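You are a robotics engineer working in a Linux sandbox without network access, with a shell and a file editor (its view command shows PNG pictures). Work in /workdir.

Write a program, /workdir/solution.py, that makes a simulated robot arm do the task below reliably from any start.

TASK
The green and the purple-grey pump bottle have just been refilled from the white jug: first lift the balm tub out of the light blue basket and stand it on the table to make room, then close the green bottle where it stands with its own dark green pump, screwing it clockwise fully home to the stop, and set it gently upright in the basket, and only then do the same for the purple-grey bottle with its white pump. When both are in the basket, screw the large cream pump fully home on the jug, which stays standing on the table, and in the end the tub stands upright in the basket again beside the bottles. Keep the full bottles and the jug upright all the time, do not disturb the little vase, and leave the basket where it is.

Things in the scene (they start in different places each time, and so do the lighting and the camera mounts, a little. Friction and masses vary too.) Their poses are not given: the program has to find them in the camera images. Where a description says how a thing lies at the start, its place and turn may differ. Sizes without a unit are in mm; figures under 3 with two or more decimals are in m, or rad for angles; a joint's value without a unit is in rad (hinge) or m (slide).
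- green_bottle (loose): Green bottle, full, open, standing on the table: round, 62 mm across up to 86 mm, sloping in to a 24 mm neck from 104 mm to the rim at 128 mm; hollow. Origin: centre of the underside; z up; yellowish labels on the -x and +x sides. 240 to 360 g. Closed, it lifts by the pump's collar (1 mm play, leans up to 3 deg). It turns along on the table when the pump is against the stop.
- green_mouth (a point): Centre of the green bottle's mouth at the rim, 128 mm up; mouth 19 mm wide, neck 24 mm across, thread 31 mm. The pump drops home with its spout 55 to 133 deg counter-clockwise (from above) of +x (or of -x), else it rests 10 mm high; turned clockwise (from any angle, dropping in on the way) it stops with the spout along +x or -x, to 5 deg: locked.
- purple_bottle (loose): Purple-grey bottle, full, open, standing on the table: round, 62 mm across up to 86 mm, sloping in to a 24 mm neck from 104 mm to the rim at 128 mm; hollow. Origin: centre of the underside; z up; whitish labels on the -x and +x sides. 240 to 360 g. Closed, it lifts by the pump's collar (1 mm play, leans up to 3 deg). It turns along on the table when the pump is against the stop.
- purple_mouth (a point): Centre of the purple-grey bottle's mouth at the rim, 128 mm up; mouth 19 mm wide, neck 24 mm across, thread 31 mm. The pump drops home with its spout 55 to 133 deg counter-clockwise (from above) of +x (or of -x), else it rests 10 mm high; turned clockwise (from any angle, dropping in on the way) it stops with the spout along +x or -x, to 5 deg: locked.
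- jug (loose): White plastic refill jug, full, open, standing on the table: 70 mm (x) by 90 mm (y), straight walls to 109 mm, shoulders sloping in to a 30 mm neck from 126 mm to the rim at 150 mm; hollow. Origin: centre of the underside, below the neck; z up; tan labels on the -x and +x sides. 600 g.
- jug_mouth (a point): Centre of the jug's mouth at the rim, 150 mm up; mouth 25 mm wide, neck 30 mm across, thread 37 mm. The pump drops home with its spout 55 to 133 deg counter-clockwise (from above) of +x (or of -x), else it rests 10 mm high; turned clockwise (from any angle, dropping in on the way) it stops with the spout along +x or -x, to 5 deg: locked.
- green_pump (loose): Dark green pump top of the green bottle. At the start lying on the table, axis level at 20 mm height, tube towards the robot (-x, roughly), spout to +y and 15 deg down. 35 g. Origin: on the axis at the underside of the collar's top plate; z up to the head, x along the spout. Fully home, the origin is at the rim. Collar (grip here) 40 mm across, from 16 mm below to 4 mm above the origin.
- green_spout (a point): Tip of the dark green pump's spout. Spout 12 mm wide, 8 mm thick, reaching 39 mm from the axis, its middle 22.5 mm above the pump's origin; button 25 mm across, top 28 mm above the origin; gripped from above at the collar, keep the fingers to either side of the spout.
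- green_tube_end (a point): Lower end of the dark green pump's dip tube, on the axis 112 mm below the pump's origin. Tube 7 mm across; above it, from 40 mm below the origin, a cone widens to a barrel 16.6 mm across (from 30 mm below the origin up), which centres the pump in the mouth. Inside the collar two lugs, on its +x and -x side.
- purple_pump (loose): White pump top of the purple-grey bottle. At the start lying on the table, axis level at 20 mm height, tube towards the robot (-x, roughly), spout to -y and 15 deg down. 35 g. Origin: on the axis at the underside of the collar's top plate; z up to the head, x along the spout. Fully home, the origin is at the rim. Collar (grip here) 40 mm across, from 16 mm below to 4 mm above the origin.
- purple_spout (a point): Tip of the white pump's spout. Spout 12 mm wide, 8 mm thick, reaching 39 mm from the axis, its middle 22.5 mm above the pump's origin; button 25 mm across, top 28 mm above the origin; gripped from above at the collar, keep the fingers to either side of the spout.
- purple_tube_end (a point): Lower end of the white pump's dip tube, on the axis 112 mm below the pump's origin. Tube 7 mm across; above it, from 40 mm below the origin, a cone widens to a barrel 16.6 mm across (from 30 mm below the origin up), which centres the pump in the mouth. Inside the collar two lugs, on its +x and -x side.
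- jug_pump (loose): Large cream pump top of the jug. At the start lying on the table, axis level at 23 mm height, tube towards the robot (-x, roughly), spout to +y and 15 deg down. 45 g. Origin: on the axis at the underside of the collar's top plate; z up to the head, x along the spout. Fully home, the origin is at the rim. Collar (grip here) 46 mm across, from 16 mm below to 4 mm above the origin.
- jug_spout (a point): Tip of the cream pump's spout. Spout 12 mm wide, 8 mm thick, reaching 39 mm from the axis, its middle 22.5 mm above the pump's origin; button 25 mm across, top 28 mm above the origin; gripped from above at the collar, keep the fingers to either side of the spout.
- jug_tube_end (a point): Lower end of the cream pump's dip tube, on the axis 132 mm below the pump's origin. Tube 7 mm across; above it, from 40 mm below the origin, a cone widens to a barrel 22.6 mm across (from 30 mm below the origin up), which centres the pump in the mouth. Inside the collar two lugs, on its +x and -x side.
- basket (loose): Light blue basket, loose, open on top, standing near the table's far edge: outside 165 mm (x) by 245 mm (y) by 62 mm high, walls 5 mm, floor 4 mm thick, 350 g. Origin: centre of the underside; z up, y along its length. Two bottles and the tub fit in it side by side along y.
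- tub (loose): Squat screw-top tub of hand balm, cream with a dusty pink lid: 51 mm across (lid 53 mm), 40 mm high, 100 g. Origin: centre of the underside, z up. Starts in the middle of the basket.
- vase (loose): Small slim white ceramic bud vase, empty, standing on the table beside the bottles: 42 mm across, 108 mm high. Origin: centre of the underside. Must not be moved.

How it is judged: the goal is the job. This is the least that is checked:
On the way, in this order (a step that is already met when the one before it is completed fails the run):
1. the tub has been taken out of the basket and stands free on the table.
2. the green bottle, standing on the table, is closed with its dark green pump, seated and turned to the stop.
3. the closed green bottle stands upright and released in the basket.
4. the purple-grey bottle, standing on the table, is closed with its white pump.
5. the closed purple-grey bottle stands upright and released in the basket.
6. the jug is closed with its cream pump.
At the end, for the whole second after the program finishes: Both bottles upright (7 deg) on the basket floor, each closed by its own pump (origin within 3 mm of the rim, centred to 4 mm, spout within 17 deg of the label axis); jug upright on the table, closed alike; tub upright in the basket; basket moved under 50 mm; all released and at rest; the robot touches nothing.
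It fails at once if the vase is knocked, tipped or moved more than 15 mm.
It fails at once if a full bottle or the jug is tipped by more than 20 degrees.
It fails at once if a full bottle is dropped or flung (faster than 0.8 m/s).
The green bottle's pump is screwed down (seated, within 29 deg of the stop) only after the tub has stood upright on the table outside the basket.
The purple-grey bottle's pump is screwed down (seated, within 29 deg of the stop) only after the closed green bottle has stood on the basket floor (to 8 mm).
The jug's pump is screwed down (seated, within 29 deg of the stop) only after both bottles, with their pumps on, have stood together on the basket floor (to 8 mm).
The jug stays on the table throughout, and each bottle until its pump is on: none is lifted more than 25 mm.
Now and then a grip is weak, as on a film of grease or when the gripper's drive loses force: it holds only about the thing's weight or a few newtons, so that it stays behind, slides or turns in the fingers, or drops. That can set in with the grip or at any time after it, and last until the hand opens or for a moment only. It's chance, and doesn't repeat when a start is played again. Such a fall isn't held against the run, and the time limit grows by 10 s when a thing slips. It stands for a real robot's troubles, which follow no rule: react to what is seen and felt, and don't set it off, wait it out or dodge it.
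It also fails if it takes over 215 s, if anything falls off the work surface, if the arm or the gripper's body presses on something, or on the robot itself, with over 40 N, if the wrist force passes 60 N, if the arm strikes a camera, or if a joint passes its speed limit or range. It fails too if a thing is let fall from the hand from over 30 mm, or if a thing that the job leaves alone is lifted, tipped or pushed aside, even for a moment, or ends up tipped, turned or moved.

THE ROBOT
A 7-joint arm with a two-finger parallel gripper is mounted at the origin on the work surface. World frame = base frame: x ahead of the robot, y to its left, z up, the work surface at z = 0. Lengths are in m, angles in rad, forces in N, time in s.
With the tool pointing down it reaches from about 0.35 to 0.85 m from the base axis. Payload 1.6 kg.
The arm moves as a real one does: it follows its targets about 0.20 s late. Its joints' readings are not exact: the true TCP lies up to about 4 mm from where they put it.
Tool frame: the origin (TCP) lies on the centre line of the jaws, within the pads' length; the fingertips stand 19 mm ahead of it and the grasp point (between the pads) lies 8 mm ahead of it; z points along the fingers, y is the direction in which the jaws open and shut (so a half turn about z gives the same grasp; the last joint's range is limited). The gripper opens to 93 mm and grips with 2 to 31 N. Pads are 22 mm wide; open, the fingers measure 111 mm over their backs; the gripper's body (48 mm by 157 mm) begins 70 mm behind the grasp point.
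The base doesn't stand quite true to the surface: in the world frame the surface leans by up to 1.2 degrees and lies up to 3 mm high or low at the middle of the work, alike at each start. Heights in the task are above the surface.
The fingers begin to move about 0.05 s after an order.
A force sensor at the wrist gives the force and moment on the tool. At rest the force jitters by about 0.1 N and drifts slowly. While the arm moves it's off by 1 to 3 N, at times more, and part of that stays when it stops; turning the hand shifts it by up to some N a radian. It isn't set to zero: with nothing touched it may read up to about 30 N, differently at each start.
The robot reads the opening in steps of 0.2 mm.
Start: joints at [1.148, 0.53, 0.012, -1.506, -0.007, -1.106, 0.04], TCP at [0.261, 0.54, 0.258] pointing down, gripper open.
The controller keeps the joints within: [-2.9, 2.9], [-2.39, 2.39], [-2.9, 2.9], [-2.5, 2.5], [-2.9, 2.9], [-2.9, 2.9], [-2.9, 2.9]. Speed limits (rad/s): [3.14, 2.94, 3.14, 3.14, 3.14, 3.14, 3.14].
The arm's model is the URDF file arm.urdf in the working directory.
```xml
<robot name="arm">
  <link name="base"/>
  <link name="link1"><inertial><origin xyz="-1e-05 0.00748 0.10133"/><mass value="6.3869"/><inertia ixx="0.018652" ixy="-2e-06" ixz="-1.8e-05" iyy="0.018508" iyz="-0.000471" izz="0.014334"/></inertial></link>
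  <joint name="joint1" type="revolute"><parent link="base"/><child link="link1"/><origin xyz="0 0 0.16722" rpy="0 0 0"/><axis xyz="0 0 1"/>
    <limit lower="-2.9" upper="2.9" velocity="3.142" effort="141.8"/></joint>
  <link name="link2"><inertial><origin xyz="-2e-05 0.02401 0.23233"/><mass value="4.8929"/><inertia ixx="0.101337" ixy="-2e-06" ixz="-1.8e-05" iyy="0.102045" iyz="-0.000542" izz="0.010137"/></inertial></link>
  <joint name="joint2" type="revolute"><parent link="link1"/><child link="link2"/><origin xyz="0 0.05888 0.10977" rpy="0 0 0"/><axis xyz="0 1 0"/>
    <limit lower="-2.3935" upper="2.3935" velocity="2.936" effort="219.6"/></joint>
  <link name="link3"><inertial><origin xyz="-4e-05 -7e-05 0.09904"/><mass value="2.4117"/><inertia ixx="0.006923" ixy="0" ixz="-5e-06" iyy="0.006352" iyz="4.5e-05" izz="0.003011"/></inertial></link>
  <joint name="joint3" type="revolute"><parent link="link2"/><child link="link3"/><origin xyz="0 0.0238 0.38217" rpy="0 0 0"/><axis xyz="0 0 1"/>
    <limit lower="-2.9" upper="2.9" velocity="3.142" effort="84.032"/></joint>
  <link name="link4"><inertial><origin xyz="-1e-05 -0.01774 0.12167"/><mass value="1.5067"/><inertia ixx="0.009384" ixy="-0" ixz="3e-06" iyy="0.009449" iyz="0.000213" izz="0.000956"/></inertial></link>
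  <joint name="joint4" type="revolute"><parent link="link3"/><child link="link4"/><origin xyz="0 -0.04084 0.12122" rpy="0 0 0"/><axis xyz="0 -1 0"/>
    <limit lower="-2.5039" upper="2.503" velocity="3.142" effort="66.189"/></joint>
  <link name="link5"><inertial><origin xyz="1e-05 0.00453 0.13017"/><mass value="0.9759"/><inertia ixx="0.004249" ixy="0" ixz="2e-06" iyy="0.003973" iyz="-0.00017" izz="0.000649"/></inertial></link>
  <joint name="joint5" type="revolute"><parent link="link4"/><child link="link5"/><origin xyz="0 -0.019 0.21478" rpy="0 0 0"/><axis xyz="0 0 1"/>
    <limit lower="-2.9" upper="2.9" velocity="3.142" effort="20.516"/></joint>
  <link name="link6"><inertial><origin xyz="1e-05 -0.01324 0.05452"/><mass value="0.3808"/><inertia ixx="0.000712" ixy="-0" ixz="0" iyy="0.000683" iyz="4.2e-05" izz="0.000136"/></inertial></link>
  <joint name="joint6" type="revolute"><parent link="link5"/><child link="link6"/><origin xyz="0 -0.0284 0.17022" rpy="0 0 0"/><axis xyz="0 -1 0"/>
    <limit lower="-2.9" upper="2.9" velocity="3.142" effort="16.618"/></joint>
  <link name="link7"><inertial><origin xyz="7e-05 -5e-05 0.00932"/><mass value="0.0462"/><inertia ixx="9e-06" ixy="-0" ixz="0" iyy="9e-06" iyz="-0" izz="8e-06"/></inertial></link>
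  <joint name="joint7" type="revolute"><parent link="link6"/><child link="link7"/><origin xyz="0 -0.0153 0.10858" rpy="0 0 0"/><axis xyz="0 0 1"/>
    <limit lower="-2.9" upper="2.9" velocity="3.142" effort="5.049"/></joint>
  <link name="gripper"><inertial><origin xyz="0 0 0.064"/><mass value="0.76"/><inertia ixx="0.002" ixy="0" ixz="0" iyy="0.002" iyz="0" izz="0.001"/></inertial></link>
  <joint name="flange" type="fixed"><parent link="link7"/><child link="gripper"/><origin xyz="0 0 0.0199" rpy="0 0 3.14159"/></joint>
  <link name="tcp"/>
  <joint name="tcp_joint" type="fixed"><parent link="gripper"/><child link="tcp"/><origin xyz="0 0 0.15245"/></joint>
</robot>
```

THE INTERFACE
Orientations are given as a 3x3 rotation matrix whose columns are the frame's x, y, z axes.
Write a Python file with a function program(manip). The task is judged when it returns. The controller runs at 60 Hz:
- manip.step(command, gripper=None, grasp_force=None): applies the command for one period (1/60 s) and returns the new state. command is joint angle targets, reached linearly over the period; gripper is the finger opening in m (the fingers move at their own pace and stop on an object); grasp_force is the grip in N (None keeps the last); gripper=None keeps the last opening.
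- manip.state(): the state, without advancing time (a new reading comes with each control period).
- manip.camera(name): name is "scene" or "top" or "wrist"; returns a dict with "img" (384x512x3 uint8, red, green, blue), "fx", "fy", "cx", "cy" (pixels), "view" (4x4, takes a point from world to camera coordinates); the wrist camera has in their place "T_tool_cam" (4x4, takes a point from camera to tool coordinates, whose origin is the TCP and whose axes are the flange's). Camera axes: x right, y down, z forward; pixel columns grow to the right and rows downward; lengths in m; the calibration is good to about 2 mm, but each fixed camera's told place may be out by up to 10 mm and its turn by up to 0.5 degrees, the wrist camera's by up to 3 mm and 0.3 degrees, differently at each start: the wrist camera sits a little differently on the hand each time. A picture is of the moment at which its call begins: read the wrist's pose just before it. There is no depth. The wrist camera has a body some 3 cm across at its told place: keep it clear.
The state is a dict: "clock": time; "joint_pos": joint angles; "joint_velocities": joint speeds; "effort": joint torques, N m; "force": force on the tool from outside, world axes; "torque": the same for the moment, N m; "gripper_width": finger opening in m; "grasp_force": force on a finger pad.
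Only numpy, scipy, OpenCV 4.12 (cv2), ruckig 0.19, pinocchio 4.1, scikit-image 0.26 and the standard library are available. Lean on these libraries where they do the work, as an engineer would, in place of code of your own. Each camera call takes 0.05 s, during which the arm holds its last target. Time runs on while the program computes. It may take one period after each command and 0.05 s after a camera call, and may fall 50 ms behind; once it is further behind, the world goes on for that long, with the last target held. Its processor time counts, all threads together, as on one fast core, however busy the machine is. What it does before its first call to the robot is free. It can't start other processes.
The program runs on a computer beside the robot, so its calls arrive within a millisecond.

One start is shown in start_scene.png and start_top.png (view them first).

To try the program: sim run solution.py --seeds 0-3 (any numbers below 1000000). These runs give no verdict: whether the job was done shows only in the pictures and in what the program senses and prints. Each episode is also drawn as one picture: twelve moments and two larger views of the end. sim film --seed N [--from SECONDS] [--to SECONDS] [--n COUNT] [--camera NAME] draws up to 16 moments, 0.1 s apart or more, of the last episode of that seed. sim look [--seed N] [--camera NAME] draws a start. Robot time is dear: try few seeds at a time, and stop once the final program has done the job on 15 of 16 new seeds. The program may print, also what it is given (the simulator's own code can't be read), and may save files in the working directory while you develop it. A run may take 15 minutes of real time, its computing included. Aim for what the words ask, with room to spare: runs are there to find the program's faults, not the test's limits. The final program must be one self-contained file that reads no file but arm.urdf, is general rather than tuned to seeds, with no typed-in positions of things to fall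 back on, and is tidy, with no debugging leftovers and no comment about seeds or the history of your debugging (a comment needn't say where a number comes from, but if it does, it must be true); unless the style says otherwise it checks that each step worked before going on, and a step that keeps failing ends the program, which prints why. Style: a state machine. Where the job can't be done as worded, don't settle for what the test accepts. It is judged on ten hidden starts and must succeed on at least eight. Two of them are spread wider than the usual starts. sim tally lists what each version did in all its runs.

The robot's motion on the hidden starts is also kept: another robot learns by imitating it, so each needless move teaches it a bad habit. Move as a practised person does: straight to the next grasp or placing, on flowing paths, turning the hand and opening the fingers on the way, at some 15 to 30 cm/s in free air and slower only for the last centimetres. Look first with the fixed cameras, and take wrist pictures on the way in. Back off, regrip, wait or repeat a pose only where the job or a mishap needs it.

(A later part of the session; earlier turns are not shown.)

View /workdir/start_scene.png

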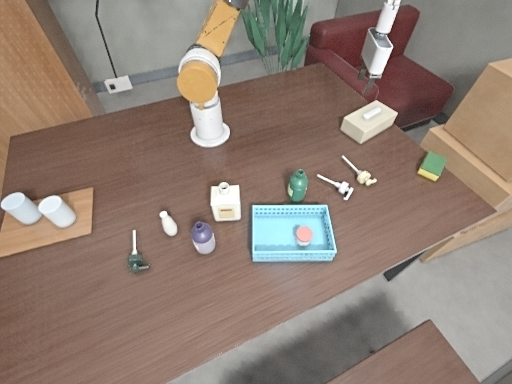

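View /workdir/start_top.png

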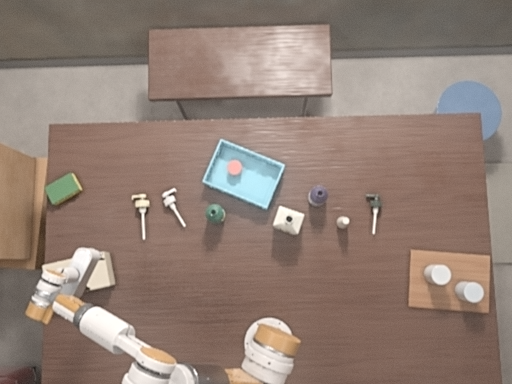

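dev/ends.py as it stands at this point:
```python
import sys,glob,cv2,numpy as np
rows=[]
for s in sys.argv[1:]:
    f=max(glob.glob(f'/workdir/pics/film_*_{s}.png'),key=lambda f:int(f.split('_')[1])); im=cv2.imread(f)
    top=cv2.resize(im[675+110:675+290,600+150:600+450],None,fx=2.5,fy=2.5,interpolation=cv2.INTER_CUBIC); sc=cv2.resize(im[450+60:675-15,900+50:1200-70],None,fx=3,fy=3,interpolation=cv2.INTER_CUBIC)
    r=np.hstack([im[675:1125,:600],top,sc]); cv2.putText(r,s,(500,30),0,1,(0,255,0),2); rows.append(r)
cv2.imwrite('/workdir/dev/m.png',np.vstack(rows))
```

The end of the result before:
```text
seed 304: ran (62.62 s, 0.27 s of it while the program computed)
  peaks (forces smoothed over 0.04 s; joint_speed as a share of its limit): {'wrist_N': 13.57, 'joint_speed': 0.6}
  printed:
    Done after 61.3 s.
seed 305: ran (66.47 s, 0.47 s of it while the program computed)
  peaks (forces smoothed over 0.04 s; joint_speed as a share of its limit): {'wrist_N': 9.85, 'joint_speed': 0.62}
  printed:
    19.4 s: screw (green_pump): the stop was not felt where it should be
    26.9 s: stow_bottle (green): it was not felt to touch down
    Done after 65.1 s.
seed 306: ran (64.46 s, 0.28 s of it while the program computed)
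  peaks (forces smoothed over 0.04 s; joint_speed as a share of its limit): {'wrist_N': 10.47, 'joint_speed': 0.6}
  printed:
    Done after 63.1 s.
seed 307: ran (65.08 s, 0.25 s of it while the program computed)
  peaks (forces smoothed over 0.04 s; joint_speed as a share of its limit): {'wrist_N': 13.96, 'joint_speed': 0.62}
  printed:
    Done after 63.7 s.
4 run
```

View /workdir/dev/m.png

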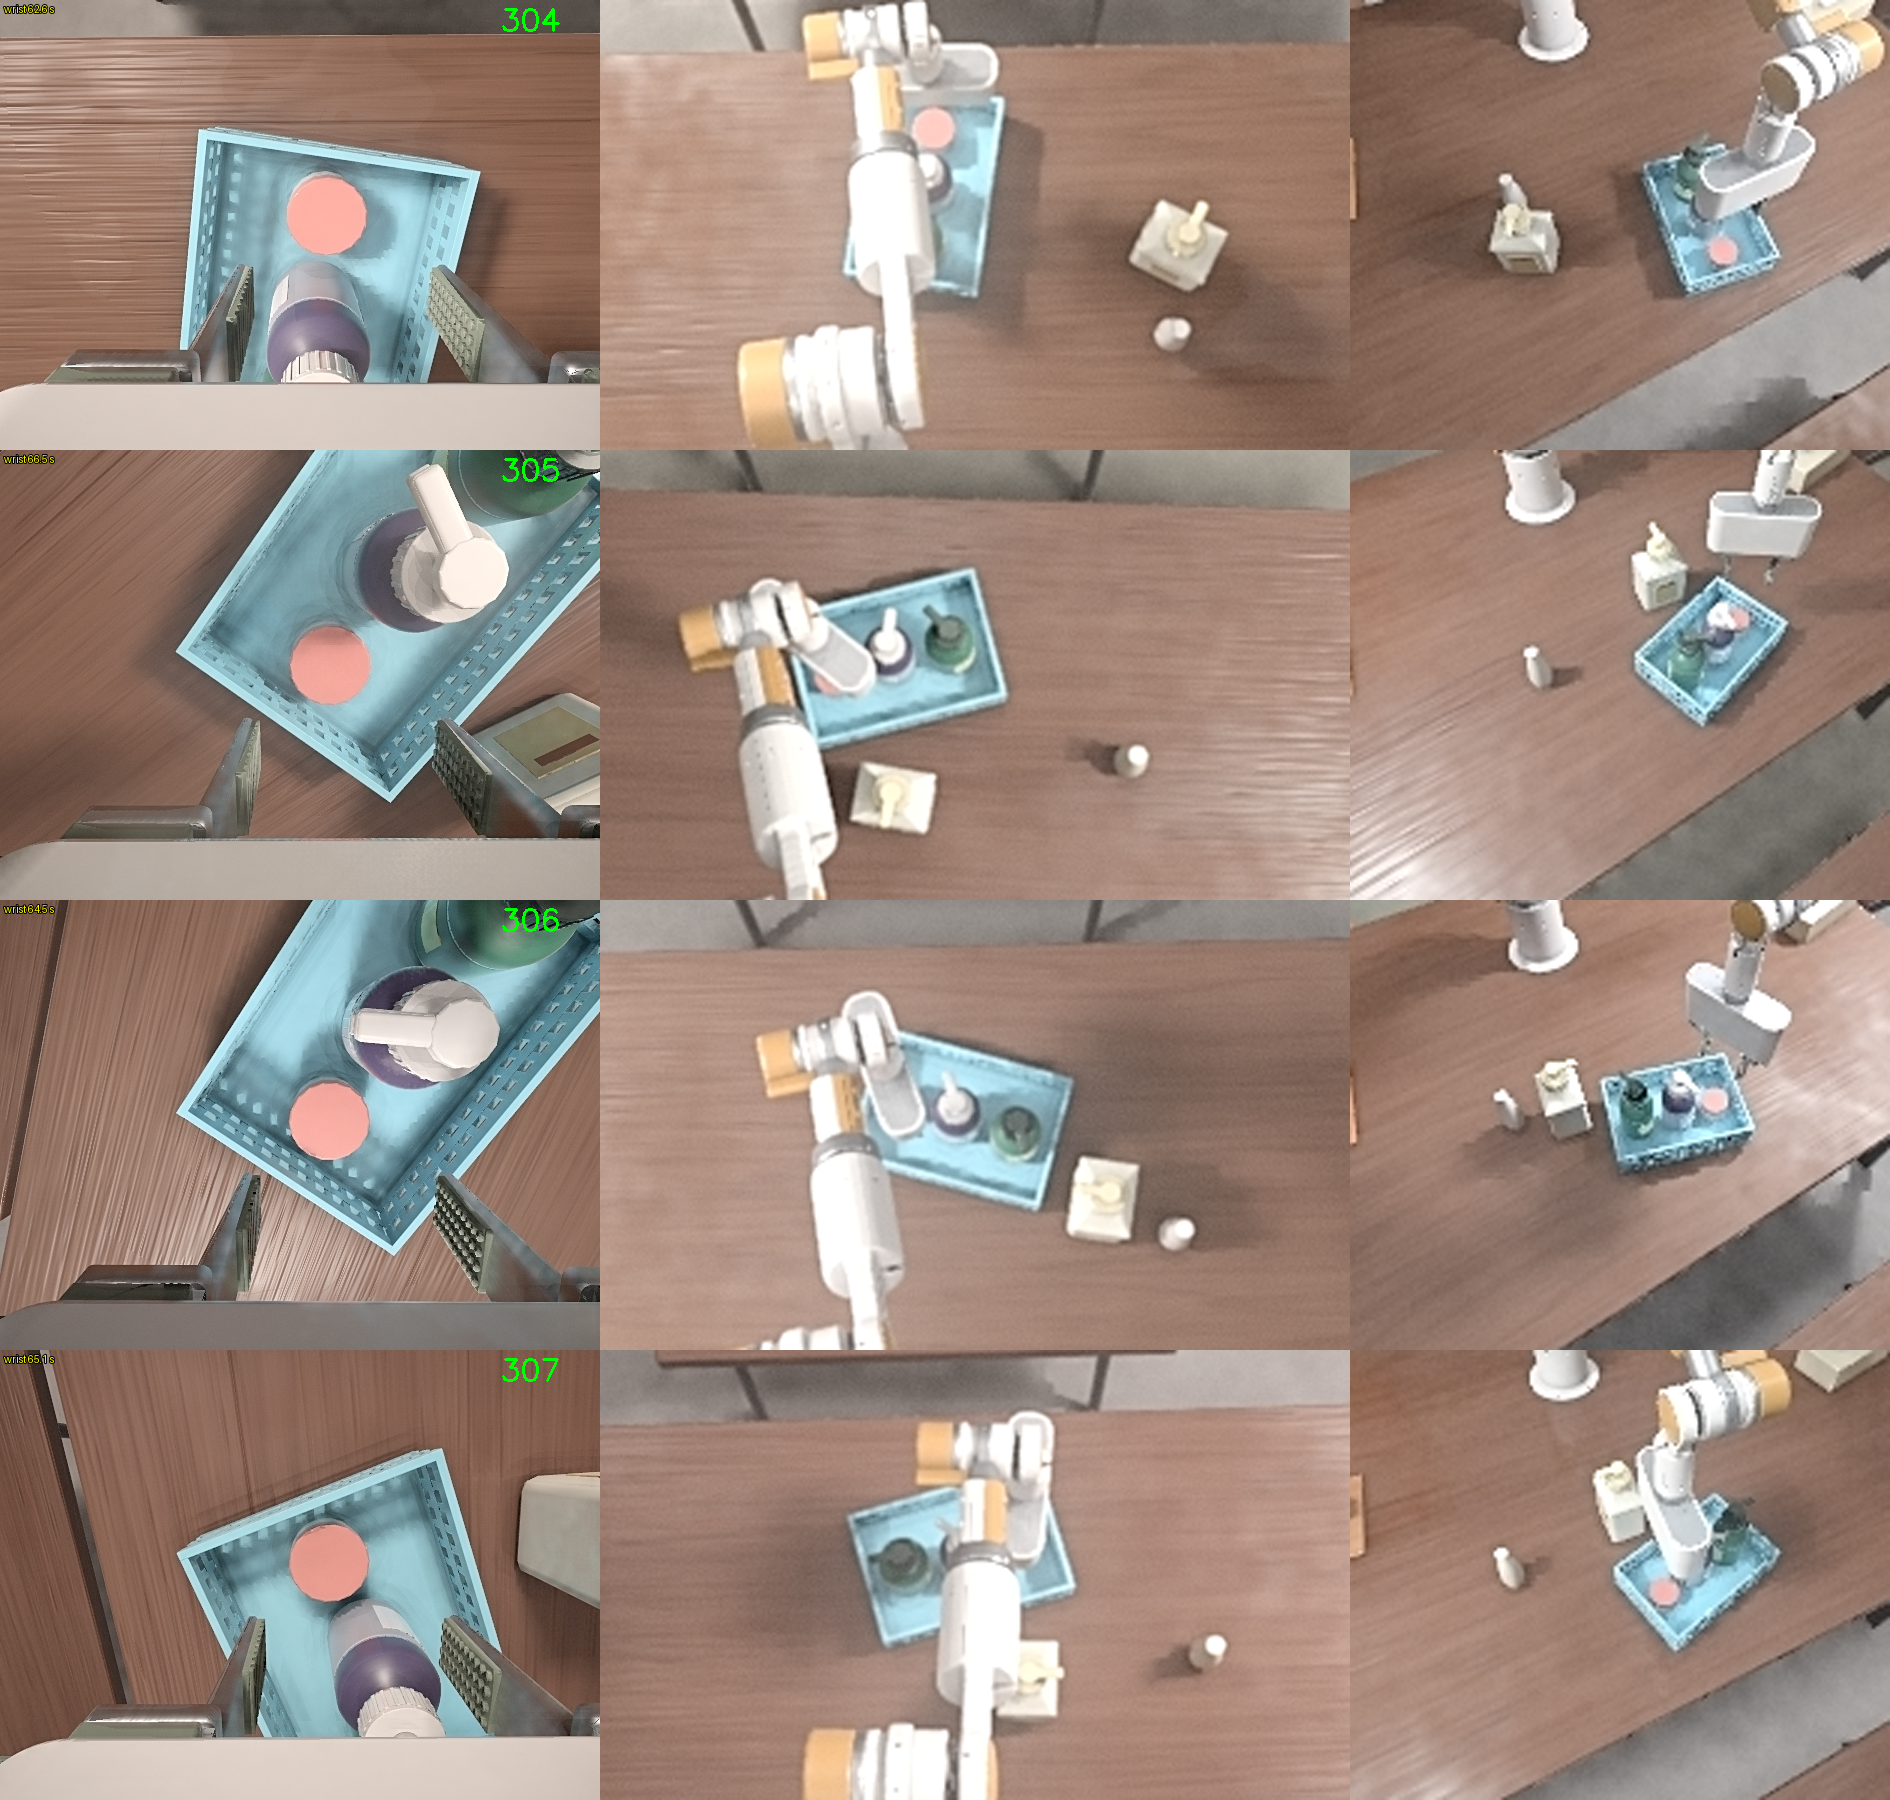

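```bash
cd /workdir && sim film --seed 305 --from 16.5 --to 27.5 --n 12 --camera wrist; cp $(ls -t pics/part_*_305.png | head -1) dev/m2.png; sim run solution.py --seeds 308-311 | grep -v drawn; python3 dev/ends.py 308 309 310 311
```

View /workdir/dev/m2.png

View /workdir/dev/m.png

```text
picture: /workdir/pics/part_6_305.png
seed 308: ran (67.83 s, 0.42 s of it while the program computed)
  peaks (forces smoothed over 0.04 s; joint_speed as a share of its limit): {'wrist_N': 14.8, 'joint_speed': 0.61}
  printed:
    54.4 s: screw (jug_pump): the stop was not felt where it should be
    Done after 66.5 s.
seed 309: ran (67.29 s, 0.39 s of it while the program computed)
  peaks (forces smoothed over 0.04 s; joint_speed as a share of its limit): {'wrist_N': 7.74, 'joint_speed': 0.61}
  printed:
    53.7 s: screw (jug_pump): the stop was not felt where it should be
    Done after 65.9 s.
seed 310: ran (63.27 s, 0.45 s of it while the program computed)
  peaks (forces smoothed over 0.04 s; joint_speed as a share of its limit): {'wrist_N': 8.19, 'joint_speed': 0.55}
  printed:
    Done after 61.9 s.
seed 311: ran (65.13 s, 0.28 s of it while the program computed)
  peaks (forces smoothed over 0.04 s; joint_speed as a share of its limit): {'wrist_N': 18.58, 'joint_speed': 0.61}
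  printed:
    5.3 s: stand_tub (tub): the goal has moved
    Done after 63.8 s.
4 run
```

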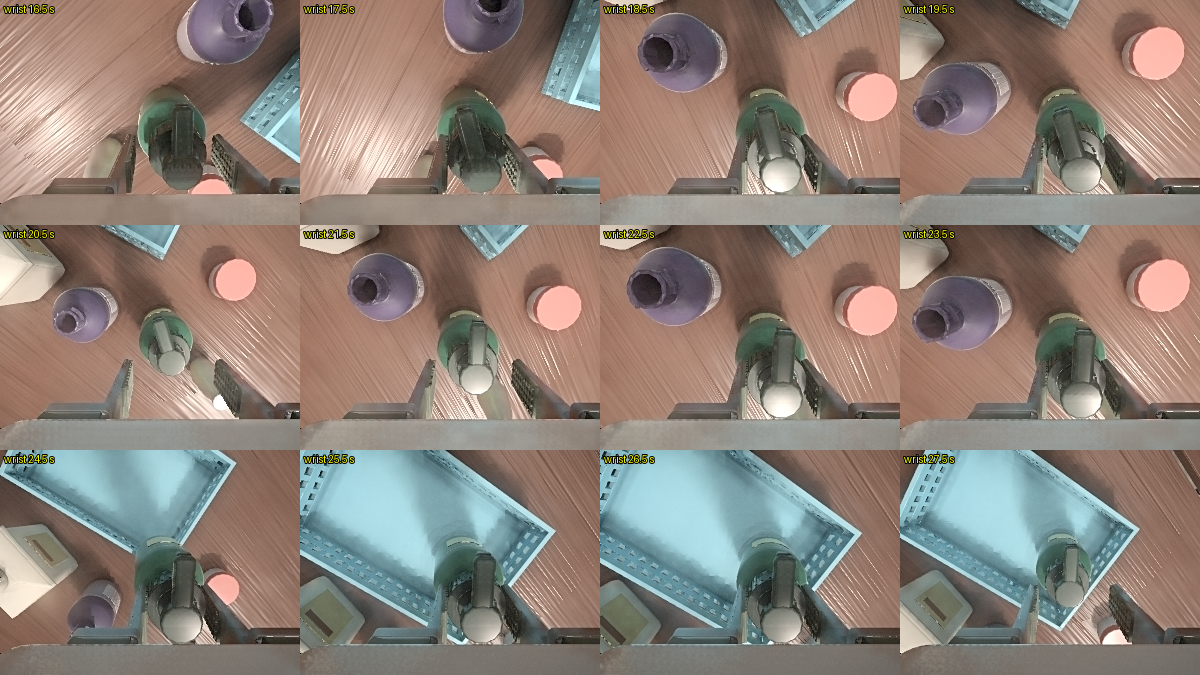

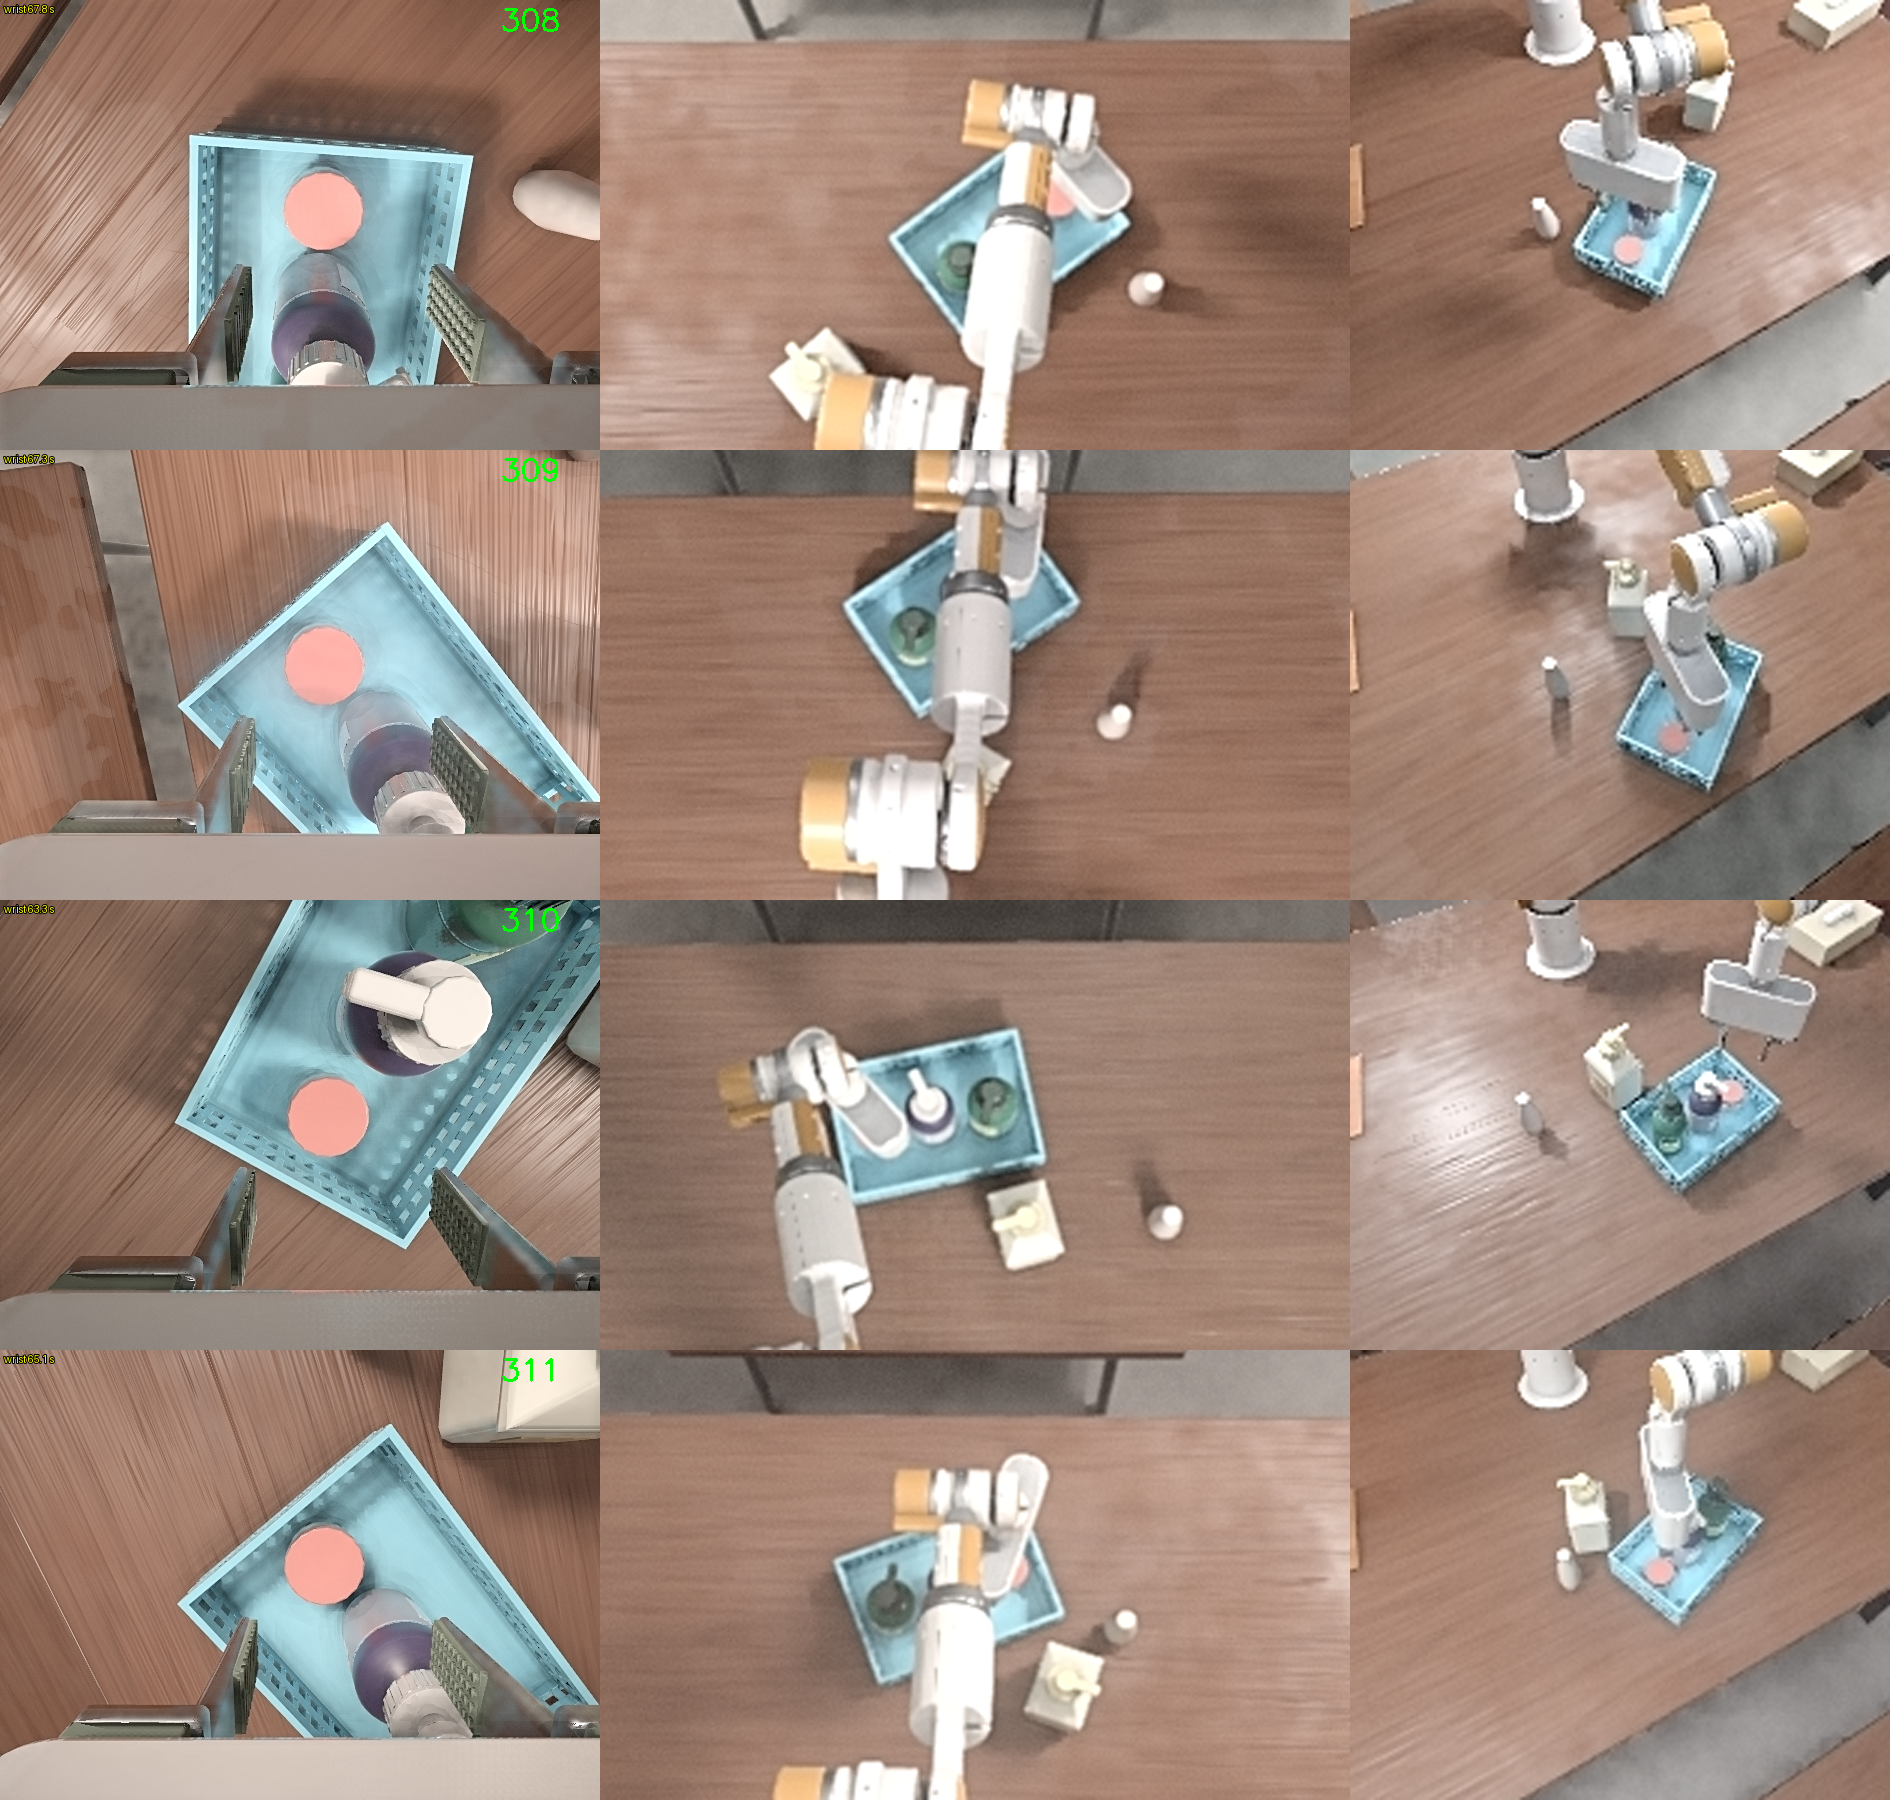

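```bash
cd /workdir && for a in "301 50.2 52.3" "308 52.2 54.3" "309 51.5 53.6"; do set -- $a; sim film --seed $1 --from $2 --to $3 --n 4 --camera wrist; done; python3 - <<'P'
import cv2,glob,numpy as np
cv2.imwrite('/workdir/dev/m.png',np.vstack([cv2.imread(sorted(glob.glob(f'/workdir/pics/part_*_{s}.png'))[-1]) for s in (301,308,309)]))
P
```

View /workdir/dev/m.png

```text
picture: /workdir/pics/part_7_301.png
picture: /workdir/pics/part_8_308.png
picture: /workdir/pics/part_9_309.png
```

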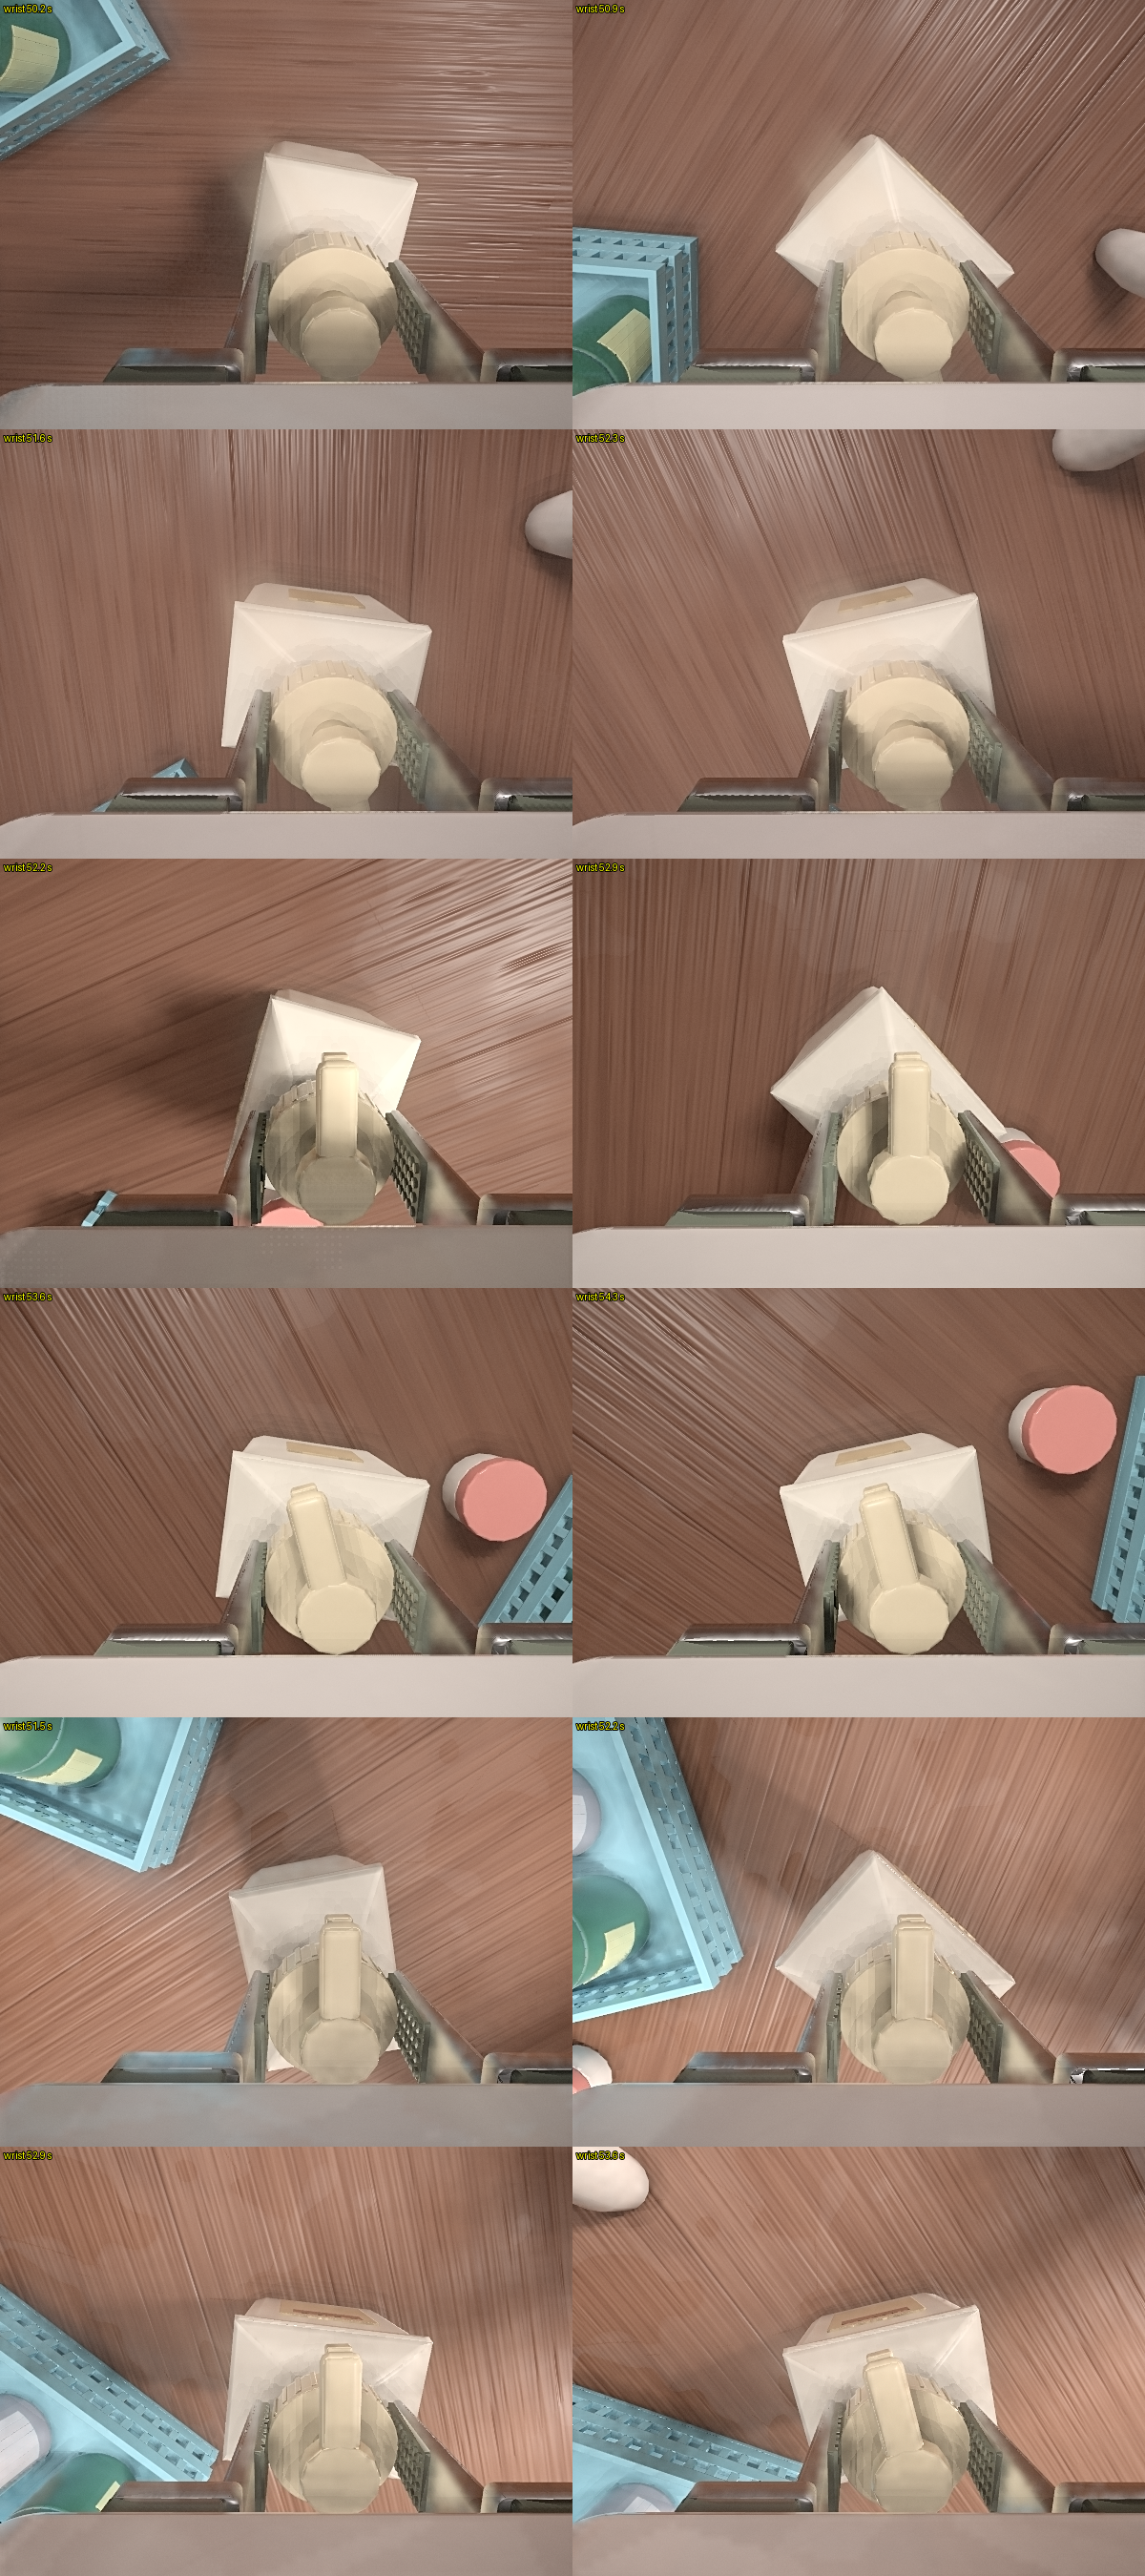

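```bash
cd /workdir && sim run solution.py --seeds 312-315 | grep -v drawn; python3 dev/ends.py 312 313 314 315; sim tally | tail -22; md5sum solution.py
```

View /workdir/dev/m.png

```text
seed 312: ran (64.52 s, 0.32 s of it while the program computed)
  peaks (forces smoothed over 0.04 s; joint_speed as a share of its limit): {'wrist_N': 8.29, 'joint_speed': 0.61}
  printed:
    Done after 63.2 s.
seed 313: ran (76.43 s, 0.28 s of it while the program computed)
  peaks (forces smoothed over 0.04 s; joint_speed as a share of its limit): {'wrist_N': 8.68, 'joint_speed': 0.61}
  printed:
    12.7 s: insert_pump (green_pump): the grip gave way
    51.8 s: insert_pump (jug_pump): the grip gave way
    Done after 75.1 s.
seed 314: ran (60.7 s, 0.27 s of it while the program computed)
  peaks (forces smoothed over 0.04 s; joint_speed as a share of its limit): {'wrist_N': 17.17, 'joint_speed': 0.61}
  printed:
    Done after 59.4 s.
seed 315: ran (69.06 s, 0.36 s of it while the program computed)
  peaks (forces smoothed over 0.04 s; joint_speed as a share of its limit): {'wrist_N': 15.17, 'joint_speed': 0.62}
  printed:
    45.7 s: insert_pump (jug_pump): the grip gave way
    Done after 67.7 s.
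4 run
versions 1-10: 43 runs
version 11, dev/rec.py: 1 runs, on seeds 12; peak wrist force 23 N, highest fall 16 mm, largest shift of a thing to be left alone 0 mm
version 12, dev/rec.py: 1 runs, on seeds 12; peak wrist force 6 N, highest fall 9 mm, largest shift of a thing to be left alone 0 mm
version 13, dev/rec.py: 1 runs, on seeds 12; peak wrist force 1 N, highest fall 0 mm, largest shift of a thing to be left alone 0 mm
version 14, dev/rec.py: 1 runs, on seeds 12; peak wrist force 5 N, highest fall 47 mm, largest shift of a thing to be left alone 0 mm
version 15, dev/rec.py: 1 runs, on seeds 12; peak wrist force 13 N, highest fall 44 mm, largest shift of a thing to be left alone 0 mm
version 16, dev/rec.py: 1 runs, on seeds 12; peak wrist force 14 N, highest fall 68 mm, largest shift of a thing to be left alone 8 mm
version 17, solution.py: 4 runs, on seeds 100-103; peak wrist force 17 N, highest fall 2 mm, largest shift of a thing to be left alone 0 mm
version 18, dev/rec.py: 1 runs, on seeds 102; peak wrist force 23 N, highest fall 2 mm, largest shift of a thing to be left alone 0 mm
version 19, solution.py: 8 runs, on seeds 200-207; peak wrist force 16 N, highest fall 2 mm, largest shift of a thing to be left alone 0 mm
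version 20, dev/rec.py: 1 runs, on seeds 206; peak wrist force 7 N, highest fall 1 mm, largest shift of a thing to be left alone 0 mm
version 21, dev/rec.py: 1 runs, on seeds 206; peak wrist force 19 N, highest fall 1 mm, largest shift of a thing to be left alone 0 mm
version 22, solution.py as it stands: 16 runs, on seeds 300-315; peak wrist force 19 N, highest fall 2 mm, largest shift of a thing to be left alone 0 mm
419ab34e625e44e972e23693e8483d38  solution.py
```

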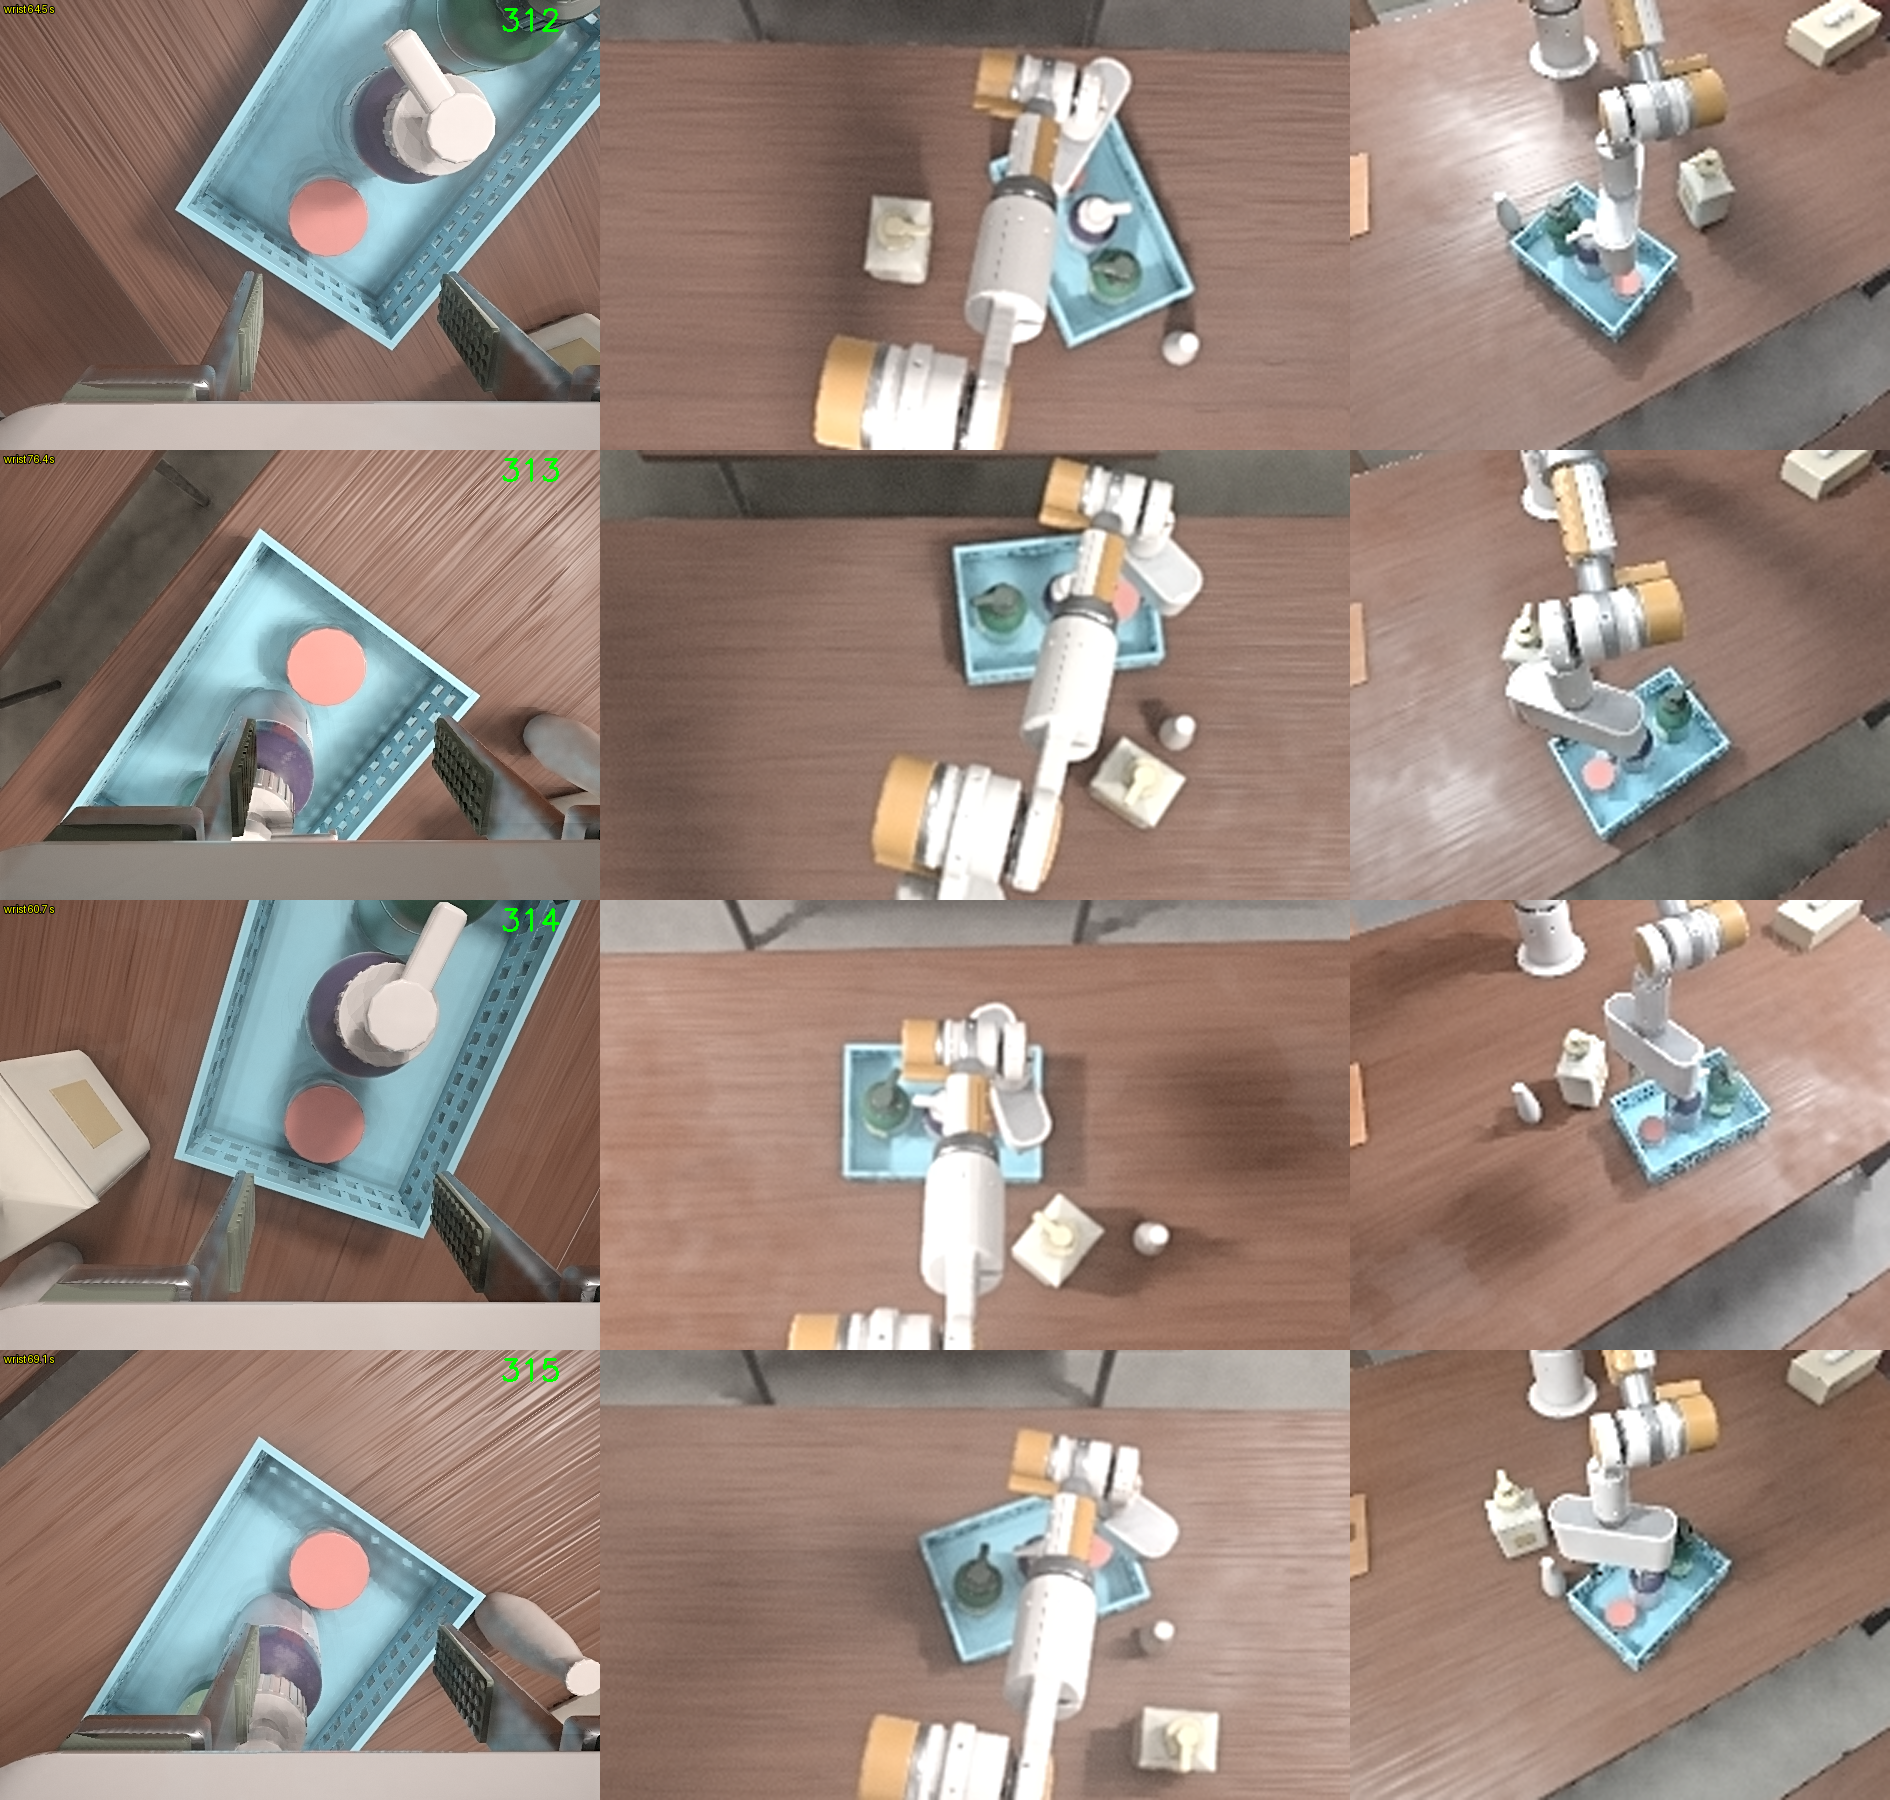

